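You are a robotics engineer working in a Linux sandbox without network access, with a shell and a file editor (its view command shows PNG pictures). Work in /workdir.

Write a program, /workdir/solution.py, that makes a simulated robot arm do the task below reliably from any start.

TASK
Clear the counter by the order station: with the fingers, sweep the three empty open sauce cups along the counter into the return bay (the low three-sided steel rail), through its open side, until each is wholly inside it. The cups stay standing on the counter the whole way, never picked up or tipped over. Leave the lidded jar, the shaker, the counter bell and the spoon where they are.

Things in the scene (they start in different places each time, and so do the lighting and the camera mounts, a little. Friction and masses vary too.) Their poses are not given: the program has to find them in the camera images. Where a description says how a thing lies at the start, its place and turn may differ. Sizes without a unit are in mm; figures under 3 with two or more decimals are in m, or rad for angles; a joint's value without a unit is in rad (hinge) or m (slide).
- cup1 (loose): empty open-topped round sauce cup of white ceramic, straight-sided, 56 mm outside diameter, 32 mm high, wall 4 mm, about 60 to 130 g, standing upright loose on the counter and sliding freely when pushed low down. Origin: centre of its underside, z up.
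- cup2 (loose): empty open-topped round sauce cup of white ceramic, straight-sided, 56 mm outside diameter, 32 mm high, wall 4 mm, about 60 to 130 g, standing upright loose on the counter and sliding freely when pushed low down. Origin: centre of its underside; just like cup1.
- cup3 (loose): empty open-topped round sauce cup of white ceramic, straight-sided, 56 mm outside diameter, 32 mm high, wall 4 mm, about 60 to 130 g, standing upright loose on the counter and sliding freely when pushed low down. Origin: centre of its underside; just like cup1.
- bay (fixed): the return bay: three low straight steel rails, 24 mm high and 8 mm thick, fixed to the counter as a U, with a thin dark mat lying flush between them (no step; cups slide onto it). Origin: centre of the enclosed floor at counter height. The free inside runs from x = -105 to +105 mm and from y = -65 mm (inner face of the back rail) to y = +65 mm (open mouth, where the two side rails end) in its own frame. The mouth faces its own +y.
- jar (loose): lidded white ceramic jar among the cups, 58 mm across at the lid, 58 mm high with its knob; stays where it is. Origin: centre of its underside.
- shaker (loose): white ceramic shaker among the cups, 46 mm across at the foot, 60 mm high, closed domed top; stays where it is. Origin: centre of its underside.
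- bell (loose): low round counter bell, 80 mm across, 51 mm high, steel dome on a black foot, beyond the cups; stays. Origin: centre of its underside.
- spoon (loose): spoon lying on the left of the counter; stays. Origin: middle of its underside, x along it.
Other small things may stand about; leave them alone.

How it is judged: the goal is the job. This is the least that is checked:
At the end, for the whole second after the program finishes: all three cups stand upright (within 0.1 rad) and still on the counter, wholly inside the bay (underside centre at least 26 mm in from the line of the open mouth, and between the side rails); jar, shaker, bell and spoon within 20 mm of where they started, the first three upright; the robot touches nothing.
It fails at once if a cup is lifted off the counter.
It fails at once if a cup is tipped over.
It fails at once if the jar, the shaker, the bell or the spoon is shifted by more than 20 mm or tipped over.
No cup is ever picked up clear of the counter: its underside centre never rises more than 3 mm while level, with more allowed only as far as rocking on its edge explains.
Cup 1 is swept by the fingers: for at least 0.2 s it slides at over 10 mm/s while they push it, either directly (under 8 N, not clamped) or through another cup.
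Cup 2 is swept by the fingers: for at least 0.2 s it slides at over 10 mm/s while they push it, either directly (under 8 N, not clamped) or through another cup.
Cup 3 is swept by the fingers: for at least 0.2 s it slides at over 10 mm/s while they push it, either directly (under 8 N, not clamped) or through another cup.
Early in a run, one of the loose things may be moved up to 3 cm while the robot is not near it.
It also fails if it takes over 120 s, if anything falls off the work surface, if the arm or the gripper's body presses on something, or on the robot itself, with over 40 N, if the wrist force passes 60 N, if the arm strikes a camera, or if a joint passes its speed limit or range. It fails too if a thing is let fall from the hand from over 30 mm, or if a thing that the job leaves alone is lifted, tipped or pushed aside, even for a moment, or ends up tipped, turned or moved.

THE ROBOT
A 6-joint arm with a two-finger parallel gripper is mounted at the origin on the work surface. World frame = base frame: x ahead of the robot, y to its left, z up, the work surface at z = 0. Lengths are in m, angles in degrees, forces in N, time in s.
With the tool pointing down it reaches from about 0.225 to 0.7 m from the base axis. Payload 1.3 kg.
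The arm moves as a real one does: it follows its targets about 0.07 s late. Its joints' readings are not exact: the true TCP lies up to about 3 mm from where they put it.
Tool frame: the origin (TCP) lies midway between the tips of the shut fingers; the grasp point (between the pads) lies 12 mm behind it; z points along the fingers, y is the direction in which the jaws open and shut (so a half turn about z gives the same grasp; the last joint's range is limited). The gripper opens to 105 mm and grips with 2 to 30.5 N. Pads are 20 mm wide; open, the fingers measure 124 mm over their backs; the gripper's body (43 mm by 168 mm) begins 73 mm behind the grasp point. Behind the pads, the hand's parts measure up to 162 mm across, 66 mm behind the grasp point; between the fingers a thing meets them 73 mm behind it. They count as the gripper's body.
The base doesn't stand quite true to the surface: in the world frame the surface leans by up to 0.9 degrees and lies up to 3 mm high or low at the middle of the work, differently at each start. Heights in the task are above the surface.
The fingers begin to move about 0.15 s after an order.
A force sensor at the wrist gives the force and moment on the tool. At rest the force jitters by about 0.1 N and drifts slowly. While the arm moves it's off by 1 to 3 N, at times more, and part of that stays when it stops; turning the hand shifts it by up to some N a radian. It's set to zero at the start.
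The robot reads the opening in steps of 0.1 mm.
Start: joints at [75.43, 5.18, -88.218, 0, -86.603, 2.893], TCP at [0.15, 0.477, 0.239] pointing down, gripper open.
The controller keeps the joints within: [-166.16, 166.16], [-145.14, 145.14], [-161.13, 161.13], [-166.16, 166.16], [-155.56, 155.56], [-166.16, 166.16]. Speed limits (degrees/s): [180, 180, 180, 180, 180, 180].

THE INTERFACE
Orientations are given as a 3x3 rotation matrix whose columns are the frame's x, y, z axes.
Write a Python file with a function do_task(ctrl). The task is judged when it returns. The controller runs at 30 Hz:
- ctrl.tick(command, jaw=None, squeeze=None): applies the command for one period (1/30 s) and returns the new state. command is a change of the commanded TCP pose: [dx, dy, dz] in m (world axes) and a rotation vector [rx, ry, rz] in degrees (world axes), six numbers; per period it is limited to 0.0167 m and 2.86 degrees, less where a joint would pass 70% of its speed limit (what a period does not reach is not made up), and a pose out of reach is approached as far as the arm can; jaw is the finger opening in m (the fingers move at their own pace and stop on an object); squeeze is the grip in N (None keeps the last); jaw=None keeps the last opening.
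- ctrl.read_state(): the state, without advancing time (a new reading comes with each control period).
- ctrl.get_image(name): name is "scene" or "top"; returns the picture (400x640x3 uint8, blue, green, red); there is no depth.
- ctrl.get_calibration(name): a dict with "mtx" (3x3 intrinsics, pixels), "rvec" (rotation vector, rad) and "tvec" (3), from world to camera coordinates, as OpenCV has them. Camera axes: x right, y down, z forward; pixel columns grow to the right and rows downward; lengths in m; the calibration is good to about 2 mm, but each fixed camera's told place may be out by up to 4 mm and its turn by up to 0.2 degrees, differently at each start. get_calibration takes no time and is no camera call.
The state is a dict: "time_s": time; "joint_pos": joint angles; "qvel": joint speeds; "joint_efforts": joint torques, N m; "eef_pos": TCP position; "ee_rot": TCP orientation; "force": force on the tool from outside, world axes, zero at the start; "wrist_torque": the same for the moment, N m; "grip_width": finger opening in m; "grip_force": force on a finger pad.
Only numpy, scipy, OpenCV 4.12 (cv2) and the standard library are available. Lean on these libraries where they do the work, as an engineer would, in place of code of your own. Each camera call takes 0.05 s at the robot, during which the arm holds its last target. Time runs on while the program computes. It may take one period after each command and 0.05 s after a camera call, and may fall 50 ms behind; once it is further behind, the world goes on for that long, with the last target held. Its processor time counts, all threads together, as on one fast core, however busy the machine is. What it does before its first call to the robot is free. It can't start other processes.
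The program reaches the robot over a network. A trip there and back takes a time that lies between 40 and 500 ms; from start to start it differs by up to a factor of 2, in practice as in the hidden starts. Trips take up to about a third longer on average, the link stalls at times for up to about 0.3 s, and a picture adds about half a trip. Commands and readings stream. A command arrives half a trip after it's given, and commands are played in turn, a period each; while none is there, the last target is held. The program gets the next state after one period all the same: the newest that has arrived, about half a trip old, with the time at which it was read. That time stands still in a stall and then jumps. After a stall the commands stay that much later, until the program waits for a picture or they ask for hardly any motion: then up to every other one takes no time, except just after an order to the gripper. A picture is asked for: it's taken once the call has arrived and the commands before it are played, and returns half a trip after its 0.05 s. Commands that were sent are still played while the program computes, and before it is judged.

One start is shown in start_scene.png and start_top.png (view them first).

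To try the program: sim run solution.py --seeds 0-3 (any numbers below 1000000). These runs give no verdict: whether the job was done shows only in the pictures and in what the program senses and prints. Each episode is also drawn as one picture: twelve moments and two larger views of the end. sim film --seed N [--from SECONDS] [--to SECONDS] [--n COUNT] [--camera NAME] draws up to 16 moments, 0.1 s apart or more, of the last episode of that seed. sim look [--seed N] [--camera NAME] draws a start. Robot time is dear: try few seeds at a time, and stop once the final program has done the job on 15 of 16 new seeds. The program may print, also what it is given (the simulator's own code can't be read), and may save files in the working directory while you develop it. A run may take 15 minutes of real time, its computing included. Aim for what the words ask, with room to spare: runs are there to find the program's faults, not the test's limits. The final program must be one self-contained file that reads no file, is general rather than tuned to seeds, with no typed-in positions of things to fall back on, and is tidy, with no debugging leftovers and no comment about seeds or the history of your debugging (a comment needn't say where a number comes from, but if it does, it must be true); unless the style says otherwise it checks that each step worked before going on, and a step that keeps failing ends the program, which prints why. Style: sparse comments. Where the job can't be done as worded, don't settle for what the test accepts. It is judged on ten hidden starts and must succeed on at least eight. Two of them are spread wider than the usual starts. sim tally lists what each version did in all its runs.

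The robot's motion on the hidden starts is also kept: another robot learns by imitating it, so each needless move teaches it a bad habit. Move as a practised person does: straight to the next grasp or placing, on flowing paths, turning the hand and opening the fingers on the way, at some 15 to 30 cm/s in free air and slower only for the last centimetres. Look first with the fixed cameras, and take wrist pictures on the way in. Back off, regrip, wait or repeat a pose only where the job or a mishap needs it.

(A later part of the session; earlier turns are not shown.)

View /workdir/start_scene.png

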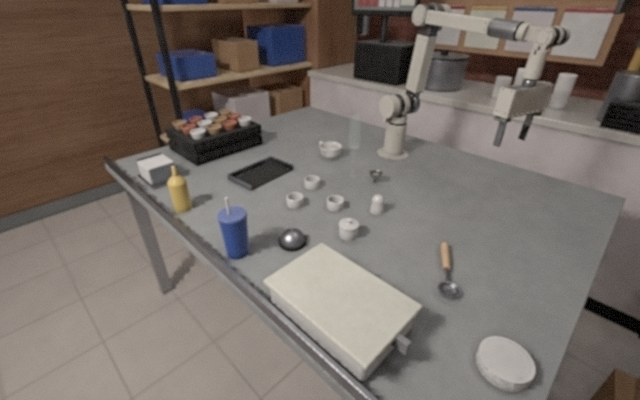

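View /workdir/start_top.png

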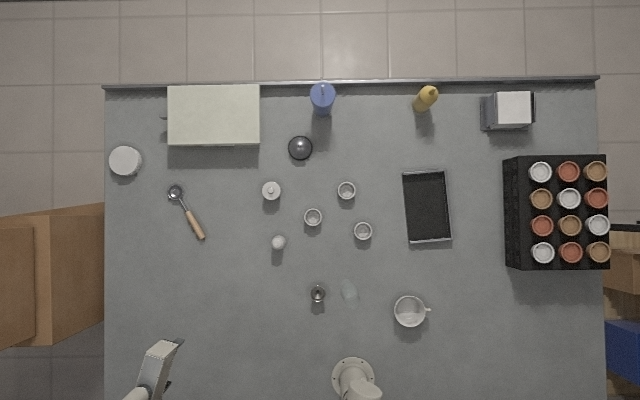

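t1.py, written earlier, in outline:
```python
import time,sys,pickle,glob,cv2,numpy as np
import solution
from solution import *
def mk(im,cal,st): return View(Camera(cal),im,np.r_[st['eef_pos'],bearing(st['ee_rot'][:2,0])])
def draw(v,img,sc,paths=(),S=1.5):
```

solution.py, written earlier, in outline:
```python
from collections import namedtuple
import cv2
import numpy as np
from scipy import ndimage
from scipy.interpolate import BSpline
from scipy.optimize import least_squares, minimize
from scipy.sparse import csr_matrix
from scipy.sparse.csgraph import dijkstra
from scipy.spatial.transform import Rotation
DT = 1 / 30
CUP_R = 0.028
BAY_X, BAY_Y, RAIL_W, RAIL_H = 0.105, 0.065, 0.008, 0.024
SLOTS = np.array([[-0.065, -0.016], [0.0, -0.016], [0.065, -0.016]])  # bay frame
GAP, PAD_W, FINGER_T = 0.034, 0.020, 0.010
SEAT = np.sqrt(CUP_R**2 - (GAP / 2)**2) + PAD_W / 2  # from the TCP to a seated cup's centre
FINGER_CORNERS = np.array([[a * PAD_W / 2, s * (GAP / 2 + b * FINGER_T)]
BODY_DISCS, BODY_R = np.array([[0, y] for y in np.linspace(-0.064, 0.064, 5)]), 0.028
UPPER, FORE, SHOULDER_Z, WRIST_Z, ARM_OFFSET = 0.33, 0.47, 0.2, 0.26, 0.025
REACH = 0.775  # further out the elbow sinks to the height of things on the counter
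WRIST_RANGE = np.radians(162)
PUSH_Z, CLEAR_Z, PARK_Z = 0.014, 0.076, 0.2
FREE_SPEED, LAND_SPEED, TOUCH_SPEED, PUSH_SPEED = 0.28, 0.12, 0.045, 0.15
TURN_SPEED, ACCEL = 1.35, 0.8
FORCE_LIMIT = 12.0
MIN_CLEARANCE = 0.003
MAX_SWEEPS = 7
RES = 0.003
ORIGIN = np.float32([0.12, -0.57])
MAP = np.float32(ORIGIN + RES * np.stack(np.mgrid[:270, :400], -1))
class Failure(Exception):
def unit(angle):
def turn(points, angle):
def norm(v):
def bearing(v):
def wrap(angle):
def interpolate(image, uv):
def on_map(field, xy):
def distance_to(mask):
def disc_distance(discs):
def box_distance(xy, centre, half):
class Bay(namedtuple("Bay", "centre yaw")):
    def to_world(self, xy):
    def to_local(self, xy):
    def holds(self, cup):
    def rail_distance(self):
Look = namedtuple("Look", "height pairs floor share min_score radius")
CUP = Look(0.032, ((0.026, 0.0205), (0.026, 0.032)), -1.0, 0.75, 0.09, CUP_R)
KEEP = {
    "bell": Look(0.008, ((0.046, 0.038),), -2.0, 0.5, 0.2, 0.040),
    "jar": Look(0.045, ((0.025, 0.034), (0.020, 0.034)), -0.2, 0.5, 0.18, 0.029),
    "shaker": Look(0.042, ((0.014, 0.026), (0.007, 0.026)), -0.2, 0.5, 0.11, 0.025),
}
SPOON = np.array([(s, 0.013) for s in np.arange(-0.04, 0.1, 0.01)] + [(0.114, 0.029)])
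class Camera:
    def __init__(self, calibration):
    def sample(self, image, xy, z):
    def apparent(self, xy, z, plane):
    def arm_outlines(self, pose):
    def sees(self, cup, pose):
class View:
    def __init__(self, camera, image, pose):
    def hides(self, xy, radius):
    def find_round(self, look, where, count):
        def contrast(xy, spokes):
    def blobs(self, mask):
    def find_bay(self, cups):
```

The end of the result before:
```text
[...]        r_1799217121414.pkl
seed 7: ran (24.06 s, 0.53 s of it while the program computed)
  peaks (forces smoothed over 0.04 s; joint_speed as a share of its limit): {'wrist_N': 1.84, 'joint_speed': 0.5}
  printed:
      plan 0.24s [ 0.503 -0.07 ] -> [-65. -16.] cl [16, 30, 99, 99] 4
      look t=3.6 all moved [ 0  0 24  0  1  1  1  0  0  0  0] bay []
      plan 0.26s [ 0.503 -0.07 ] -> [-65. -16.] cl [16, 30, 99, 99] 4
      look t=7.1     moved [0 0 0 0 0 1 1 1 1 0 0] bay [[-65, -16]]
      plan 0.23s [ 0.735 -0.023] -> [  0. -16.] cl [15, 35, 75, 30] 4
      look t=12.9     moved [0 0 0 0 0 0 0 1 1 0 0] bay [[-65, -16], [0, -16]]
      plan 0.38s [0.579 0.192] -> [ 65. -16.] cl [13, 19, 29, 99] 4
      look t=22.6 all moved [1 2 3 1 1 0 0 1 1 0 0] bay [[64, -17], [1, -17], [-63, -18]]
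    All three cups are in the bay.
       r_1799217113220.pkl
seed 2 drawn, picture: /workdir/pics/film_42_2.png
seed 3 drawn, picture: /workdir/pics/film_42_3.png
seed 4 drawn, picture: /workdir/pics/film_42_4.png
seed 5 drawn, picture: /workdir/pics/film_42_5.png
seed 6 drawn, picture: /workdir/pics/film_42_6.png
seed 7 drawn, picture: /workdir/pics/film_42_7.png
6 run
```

```bash
cd /workdir; python3 - <<'E'
from t1 import *
np.set_printoptions(suppress=True,precision=4,linewidth=160)
ims=[]
for f,ks in (('072699',(0,1,2)),('061752',(0,1,2)),('079574',(0,1,3))):
    L=pickle.load(open(f'data/r_1799217{f}.pkl','rb')); vs=[mk(im,L['cal'],st) for im,st in L['looks']]
    sc=Scene(vs[0]); ims.append(draw(vs[0],L['looks'][0][0],sc,[s[1] for s in L['sweeps']]))
    for k in ks[1:]:
        sc.update(vs[k]); ims.append(draw(vs[k],L['looks'][k][0],sc))
    if f=='072699':
        print(L['sweeps'][0][0],L['sweeps'][0][1][0],L['sweeps'][0][2],L['looks'][1][1]['eef_pos'],L['looks'][1][1]['qvel'])
        P=L['looks'][0][1]['eef_pos'].copy()
        for c,st in L['ticks']:
            P+=c[:3]
            if 3.0<st['time_s']<6: print(round(st['time_s'],2),P,st['eef_pos'],st['force'].round(1))
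sheet(ims,'m')
E
```

View /workdir/m0.png

```text
[ 0.48  -0.077] [ 0.48   -0.077  -0.8908] 0.018 [0.473  0.0494 0.1255] [ 0.0467 -0.1511 -0.0472 -0.0412 -0.0015 -0.0644]
3.02 [0.4727 0.0502 0.1243] [0.4805 0.0917 0.1375] [-0.3 -0.8  0.1]
3.06 [0.4725 0.0491 0.124 ] [0.4793 0.0837 0.1353] [-0.6 -0.9 -0.3]
3.11 [0.4724 0.0486 0.1239] [0.4776 0.0732 0.1324] [-1.1  0.1 -0.8]
3.14 [0.4724 0.0486 0.1239] [0.4765 0.0672 0.1307] [-0.7 -0.2 -0.4]
3.58 [0.4724 0.0485 0.1238] [0.473  0.0494 0.1255] [-0.3  0.2 -0.3]
3.62 [0.4722 0.0479 0.1237] [0.473  0.0494 0.1255] [-0.1  0.2 -0.4]
3.63 [0.4719 0.0467 0.1234] [0.473  0.0494 0.1255] [ 0.1  0.  -0.3]
3.67 [0.4713 0.0446 0.1228] [0.4729 0.0494 0.1254] [-0.3  0.2 -0.1]
3.7 [0.4705 0.0417 0.122 ] [0.4728 0.0494 0.1254] [-0.3  0.1 -0.2]
3.73 [0.4695 0.038  0.121 ] [0.4728 0.0494 0.1253] [-0.  -0.1 -0.1]
3.77 [0.4682 0.0335 0.1197] [0.4727 0.0494 0.1252] [-0.1  0.1 -0.2]
3.81 [0.4667 0.0282 0.118 ] [0.4726 0.0494 0.1252] [-0.   0.4 -0.1]
3.84 [0.4651 0.022  0.116 ] [0.4726 0.0492 0.1251] [-0.2  0.5 -0. ]
3.88 [0.4631 0.0151 0.1137] [0.4724 0.0486 0.125 ] [-0.1  0.5 -0.1]
3.9 [0.461  0.0075 0.1108] [0.4722 0.0476 0.1247] [0.1 0.7 0.3]
3.93 [ 0.4588 -0.0005  0.1075] [0.4717 0.0457 0.1242] [0.3 1.  0.4]
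3.98 [ 0.4566 -0.0084  0.1039] [0.4705 0.0411 0.123 ] [0.1 0.2 0.3]
4.02 [ 0.4546 -0.0157  0.1001] [0.4693 0.037  0.1218] [0.5 0.2 0.1]
4.03 [ 0.4528 -0.022   0.0962] [0.469  0.0359 0.1214] [0.2 0.1 0.1]
4.03 [ 0.4514 -0.0273  0.0924] [0.4687 0.0347 0.1211] [0.3 0.1 0.1]
4.07 [ 0.4502 -0.0315  0.0885] [0.4673 0.0294 0.1194] [0.4 0.2 0.2]
4.14 [ 0.4493 -0.0346  0.0848] [0.4634 0.0157 0.1148] [ 0.4  0.4 -0.3]
4.17 [ 0.4488 -0.0366  0.0812] [0.4621 0.0106 0.113 ] [ 0.5  0.4 -0. ]
4.2 [ 0.4485 -0.0375  0.0776] [0.4601 0.0037 0.1102] [ 1.   0.4 -0.1]
4.25 [ 0.4484 -0.0379  0.0739] [ 0.4573 -0.007   0.1055] [ 0.1 -0.2  0.1]
4.28 [ 0.4484 -0.0379  0.0699] [ 0.4553 -0.014   0.1019] [ 0.2 -0.1  0.2]
4.32 [ 0.4484 -0.0379  0.0659] [ 0.4534 -0.0205  0.0981] [ 0.3 -0.8 -0.1]
4.35 [ 0.4484 -0.0379  0.0619] [ 0.4518 -0.026   0.0944] [-0.6 -1.1 -0.9]
4.38 [ 0.4484 -0.0379  0.0579] [ 0.4506 -0.0304  0.0912] [-0.6 -0.9 -0.4]
4.42 [ 0.4484 -0.0379  0.0539] [ 0.4499 -0.0337  0.0884] [-0.3 -0.4  0.1]
4.43 [ 0.4484 -0.0379  0.0499] [ 0.4497 -0.0349  0.087 ] [-0.6 -0.7  0.4]
4.44 [ 0.4484 -0.0379  0.0459] [ 0.4497 -0.0355  0.0862] [-0.4 -0.6  0.2]
4.47 [ 0.4484 -0.0379  0.0419] [ 0.4493 -0.0368  0.0833] [-0.6  0.   0.1]
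4.56 [ 0.4484 -0.0379  0.0379] [ 0.4499 -0.0375  0.0754] [-0.2  0.4  0.1]
4.57 [ 0.4484 -0.0379  0.0339] [ 0.4499 -0.0375  0.0744] [-0.1  0.4  0.6]
4.6 [ 0.4484 -0.0379  0.0299] [ 0.4499 -0.0375  0.0702] [-0.1  0.1  0.4]
4.64 [ 0.4485 -0.038   0.0259] [ 0.4497 -0.0375  0.0646] [-0.7  0.4  0.1]
4.67 [ 0.4487 -0.0383  0.0222] [ 0.4494 -0.0375  0.0601] [-0.3  0.1  0.2]
4.71 [ 0.4493 -0.039   0.0189] [ 0.4492 -0.0375  0.0556] [ 0.2  0.4 -0.2]
4.74 [ 0.4501 -0.0401  0.0165] [ 0.449  -0.0375  0.0512] [-0.1  0.1 -0.3]
4.78 [ 0.4513 -0.0415  0.015 ] [ 0.4489 -0.0375  0.047 ] [-0.5 -0.1 -0.4]
4.81 [ 0.4526 -0.0431  0.0143] [ 0.4488 -0.0375  0.0427] [-0.1  0.2 -0.5]
4.85 [ 0.4538 -0.0446  0.014 ] [ 0.4488 -0.0375  0.0375] [-0.4  0.5 -0.9]
4.88 [ 0.4548 -0.0458  0.014 ] [ 0.4487 -0.0375  0.0334] [-0.3  0.3 -0.1]
4.92 [ 0.4558 -0.047   0.014 ] [ 0.4487 -0.0375  0.0284] [ 0.1  0.2 -0.8]
4.96 [ 0.4567 -0.0482  0.014 ] [ 0.4489 -0.0375  0.0254] [-7.8  1.9 23.5]
4.98 [ 0.4567 -0.0482  0.014 ] [ 0.4506 -0.0379  0.0251] [-6.5  2.6 33. ]
5.02 [ 0.4558 -0.047   0.014 ] [ 0.4535 -0.0386  0.0251] [-5.7  2.4 30.9]
5.04 [ 0.4548 -0.0458  0.014 ] [ 0.4558 -0.0392  0.0251] [-5.4  2.9 31.8]
5.08 [ 0.4538 -0.0446  0.014 ] [ 0.4582 -0.0405  0.0252] [-4.8  2.6 32. ]
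5.1 [ 0.4526 -0.0431  0.0143] [ 0.4598 -0.0415  0.0252] [-5.1  2.8 31.5]
5.13 [ 0.4513 -0.0415  0.015 ] [ 0.4616 -0.0428  0.0253] [-4.4  3.2 30.5]
5.18 [ 0.4501 -0.0401  0.0165] [ 0.4635 -0.0447  0.0254] [-4.8  3.5 29.8]
5.22 [ 0.4493 -0.039   0.0189] [ 0.4645 -0.0458  0.0254] [-4.6  3.  29.4]
5.23 [ 0.4487 -0.0383  0.0222] [ 0.4648 -0.0462  0.0254] [-4.2  2.8 29.5]
5.25 [ 0.4485 -0.038   0.0259] [ 0.465  -0.0463  0.0254] [-4.1  2.9 29.5]
5.28 [ 0.4484 -0.0379  0.0299] [ 0.465  -0.0463  0.0254] [-4.4  3.  29.5]
5.33 [ 0.4484 -0.0379  0.0339] [ 0.4649 -0.0462  0.0253] [-3.9  0.7 30.5]
5.36 [ 0.4484 -0.0379  0.0379] [ 0.4646 -0.0458  0.0253] [-2.5 -1.2 28.6]
5.41 [ 0.4484 -0.0379  0.0419] [ 0.4629 -0.0443  0.0251] [-2.  -0.5 24.9]
5.44 [ 0.4484 -0.0379  0.0459] [ 0.4611 -0.0428  0.0249] [-1.5  0.7 20.2]
5.47 [ 0.4484 -0.0379  0.0499] [ 0.459  -0.0414  0.0246] [-1.4  1.7 13.5]
5.5 [ 0.4484 -0.0379  0.0539] [ 0.4554 -0.0398  0.024 ] [-0.5  0.7  3.1]
5.53 [ 0.4484 -0.0379  0.0579] [ 0.4516 -0.0389  0.0237] [-0.3  0.5 -1. ]
5.57 [ 0.4484 -0.0379  0.0619] [ 0.4487 -0.0384  0.0247] [-0.4  0.2 -1.1]
5.61 [ 0.4484 -0.0379  0.0659] [ 0.4468 -0.0381  0.0279] [ 0.1 -0.1 -0.3]
5.64 [ 0.4484 -0.0379  0.0661] [ 0.4456 -0.038   0.031 ] [-0.1 -0.3 -0.6]
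5.67 [ 0.4484 -0.0379  0.0667] [ 0.4448 -0.038   0.0336] [-0.7 -0.1 -0.2]
5.7 [ 0.4484 -0.0379  0.068 ] [ 0.4445 -0.0379  0.0375] [-0.8  0.5 -0.4]
5.75 [ 0.4484 -0.0379  0.0702] [ 0.4449 -0.0378  0.0443] [ 0.   0.3 -0.1]
5.78 [ 0.4484 -0.0379  0.0733] [ 0.4453 -0.0378  0.0478] [ 0.3 -0.3 -0.5]
5.81 [ 0.4485 -0.0381  0.0772] [ 0.4459 -0.0377  0.0526] [-0.3 -0.  -0.3]
5.84 [ 0.4487 -0.0386  0.0819] [ 0.4465 -0.0377  0.0573] [-0.6 -0.4 -0.4]
5.88 [ 0.4493 -0.0398  0.0871] [ 0.4471 -0.0376  0.0619] [-0.8  0.8  0.1]
5.91 [ 0.4503 -0.0419  0.0928] [ 0.4482 -0.0376  0.0654] [-0.6  0.2  0.6]
5.93 [ 0.4517 -0.0451  0.0987] [ 0.4487 -0.0376  0.067 ] [0.3 0.5 0.5]
5.97 [ 0.4536 -0.0492  0.1047] [ 0.4487 -0.0375  0.0683] [ 0.2  0.4 -0.1]
5.97 [ 0.456  -0.0545  0.1108] [ 0.4486 -0.0375  0.0686] [ 0.4  0.1 -0.3]
```

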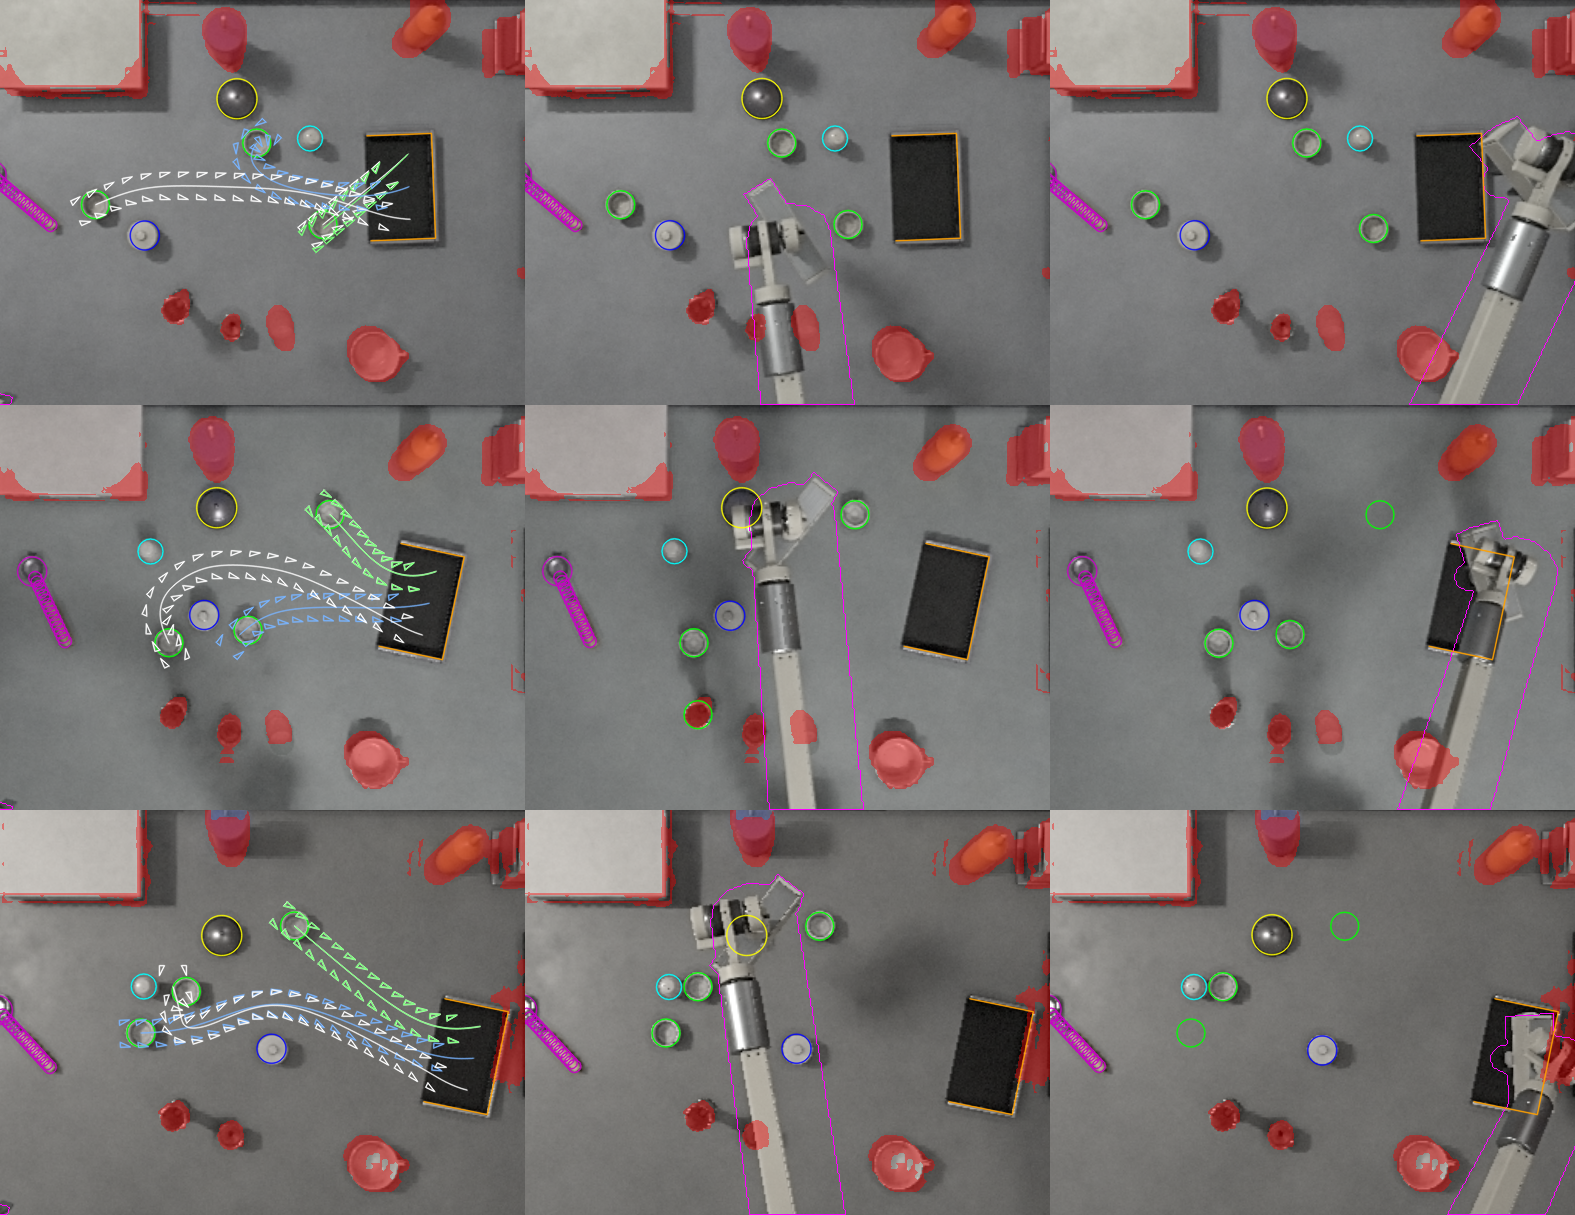

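```bash
cd /workdir; for s in 0 2 3 4 5 7; do sim film --seed $s --from 1.5 --to 5.25 --n 16 --camera scene; done; ls -t pics | head; python3 - <<'E'
import glob,os,cv2,numpy as np,pickle
from solution import Camera
fs=sorted(glob.glob('pics/part_*'),key=os.path.getmtime)[-6:]
print(fs)
cal=pickle.load(open(sorted(glob.glob('data/c_*'))[0],'rb'))['scene_cal']; M=Camera(cal).matrix
rows=[]
for f,c in zip(fs,[(.38,.22),(.57,.21),(.48,-.07),(.47,.08),(.5,.17),(.72,-.02)]):
    a=cv2.imread(f); p=M@[*c,.02,1]; u,v=p[:2]/p[2]; u=int((u-320)*.5625+150); v=int(v*.5625)
    T=[a[r*225:(r+1)*225,k*300:(k+1)*300][v-20:v+20,u-22:u+22] for r in range(4) for k in range(4)]
    T=[cv2.resize(t,None,fx=4,fy=4,interpolation=cv2.INTER_CUBIC) for t in T]
    for i,t in enumerate(T): cv2.putText(t,'%.2f'%(1.5+.25*i),(2,12),0,.45,(0,255,255)); t[:,88]=t[80]=(0,200,0) if 0 else t[0,0]
    rows+=[np.hstack(T[:8]),np.hstack(T[8:])]
cv2.imwrite('m.png',np.vstack(rows))
E
```

View /workdir/m.png

```text
picture: /workdir/pics/part_1_0.png
picture: /workdir/pics/part_2_2.png
picture: /workdir/pics/part_3_3.png
picture: /workdir/pics/part_4_4.png
picture: /workdir/pics/part_5_5.png
picture: /workdir/pics/part_6_7.png
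part_6_7.png
part_5_5.png
part_4_4.png
part_3_3.png
part_2_2.png
part_1_0.png
film_42_7.png
film_42_6.png
film_42_5.png
film_42_4.png
['pics/part_1_0.png', 'pics/part_2_2.png', 'pics/part_3_3.png', 'pics/part_4_4.png', 'pics/part_5_5.png', 'pics/part_6_7.png']
```

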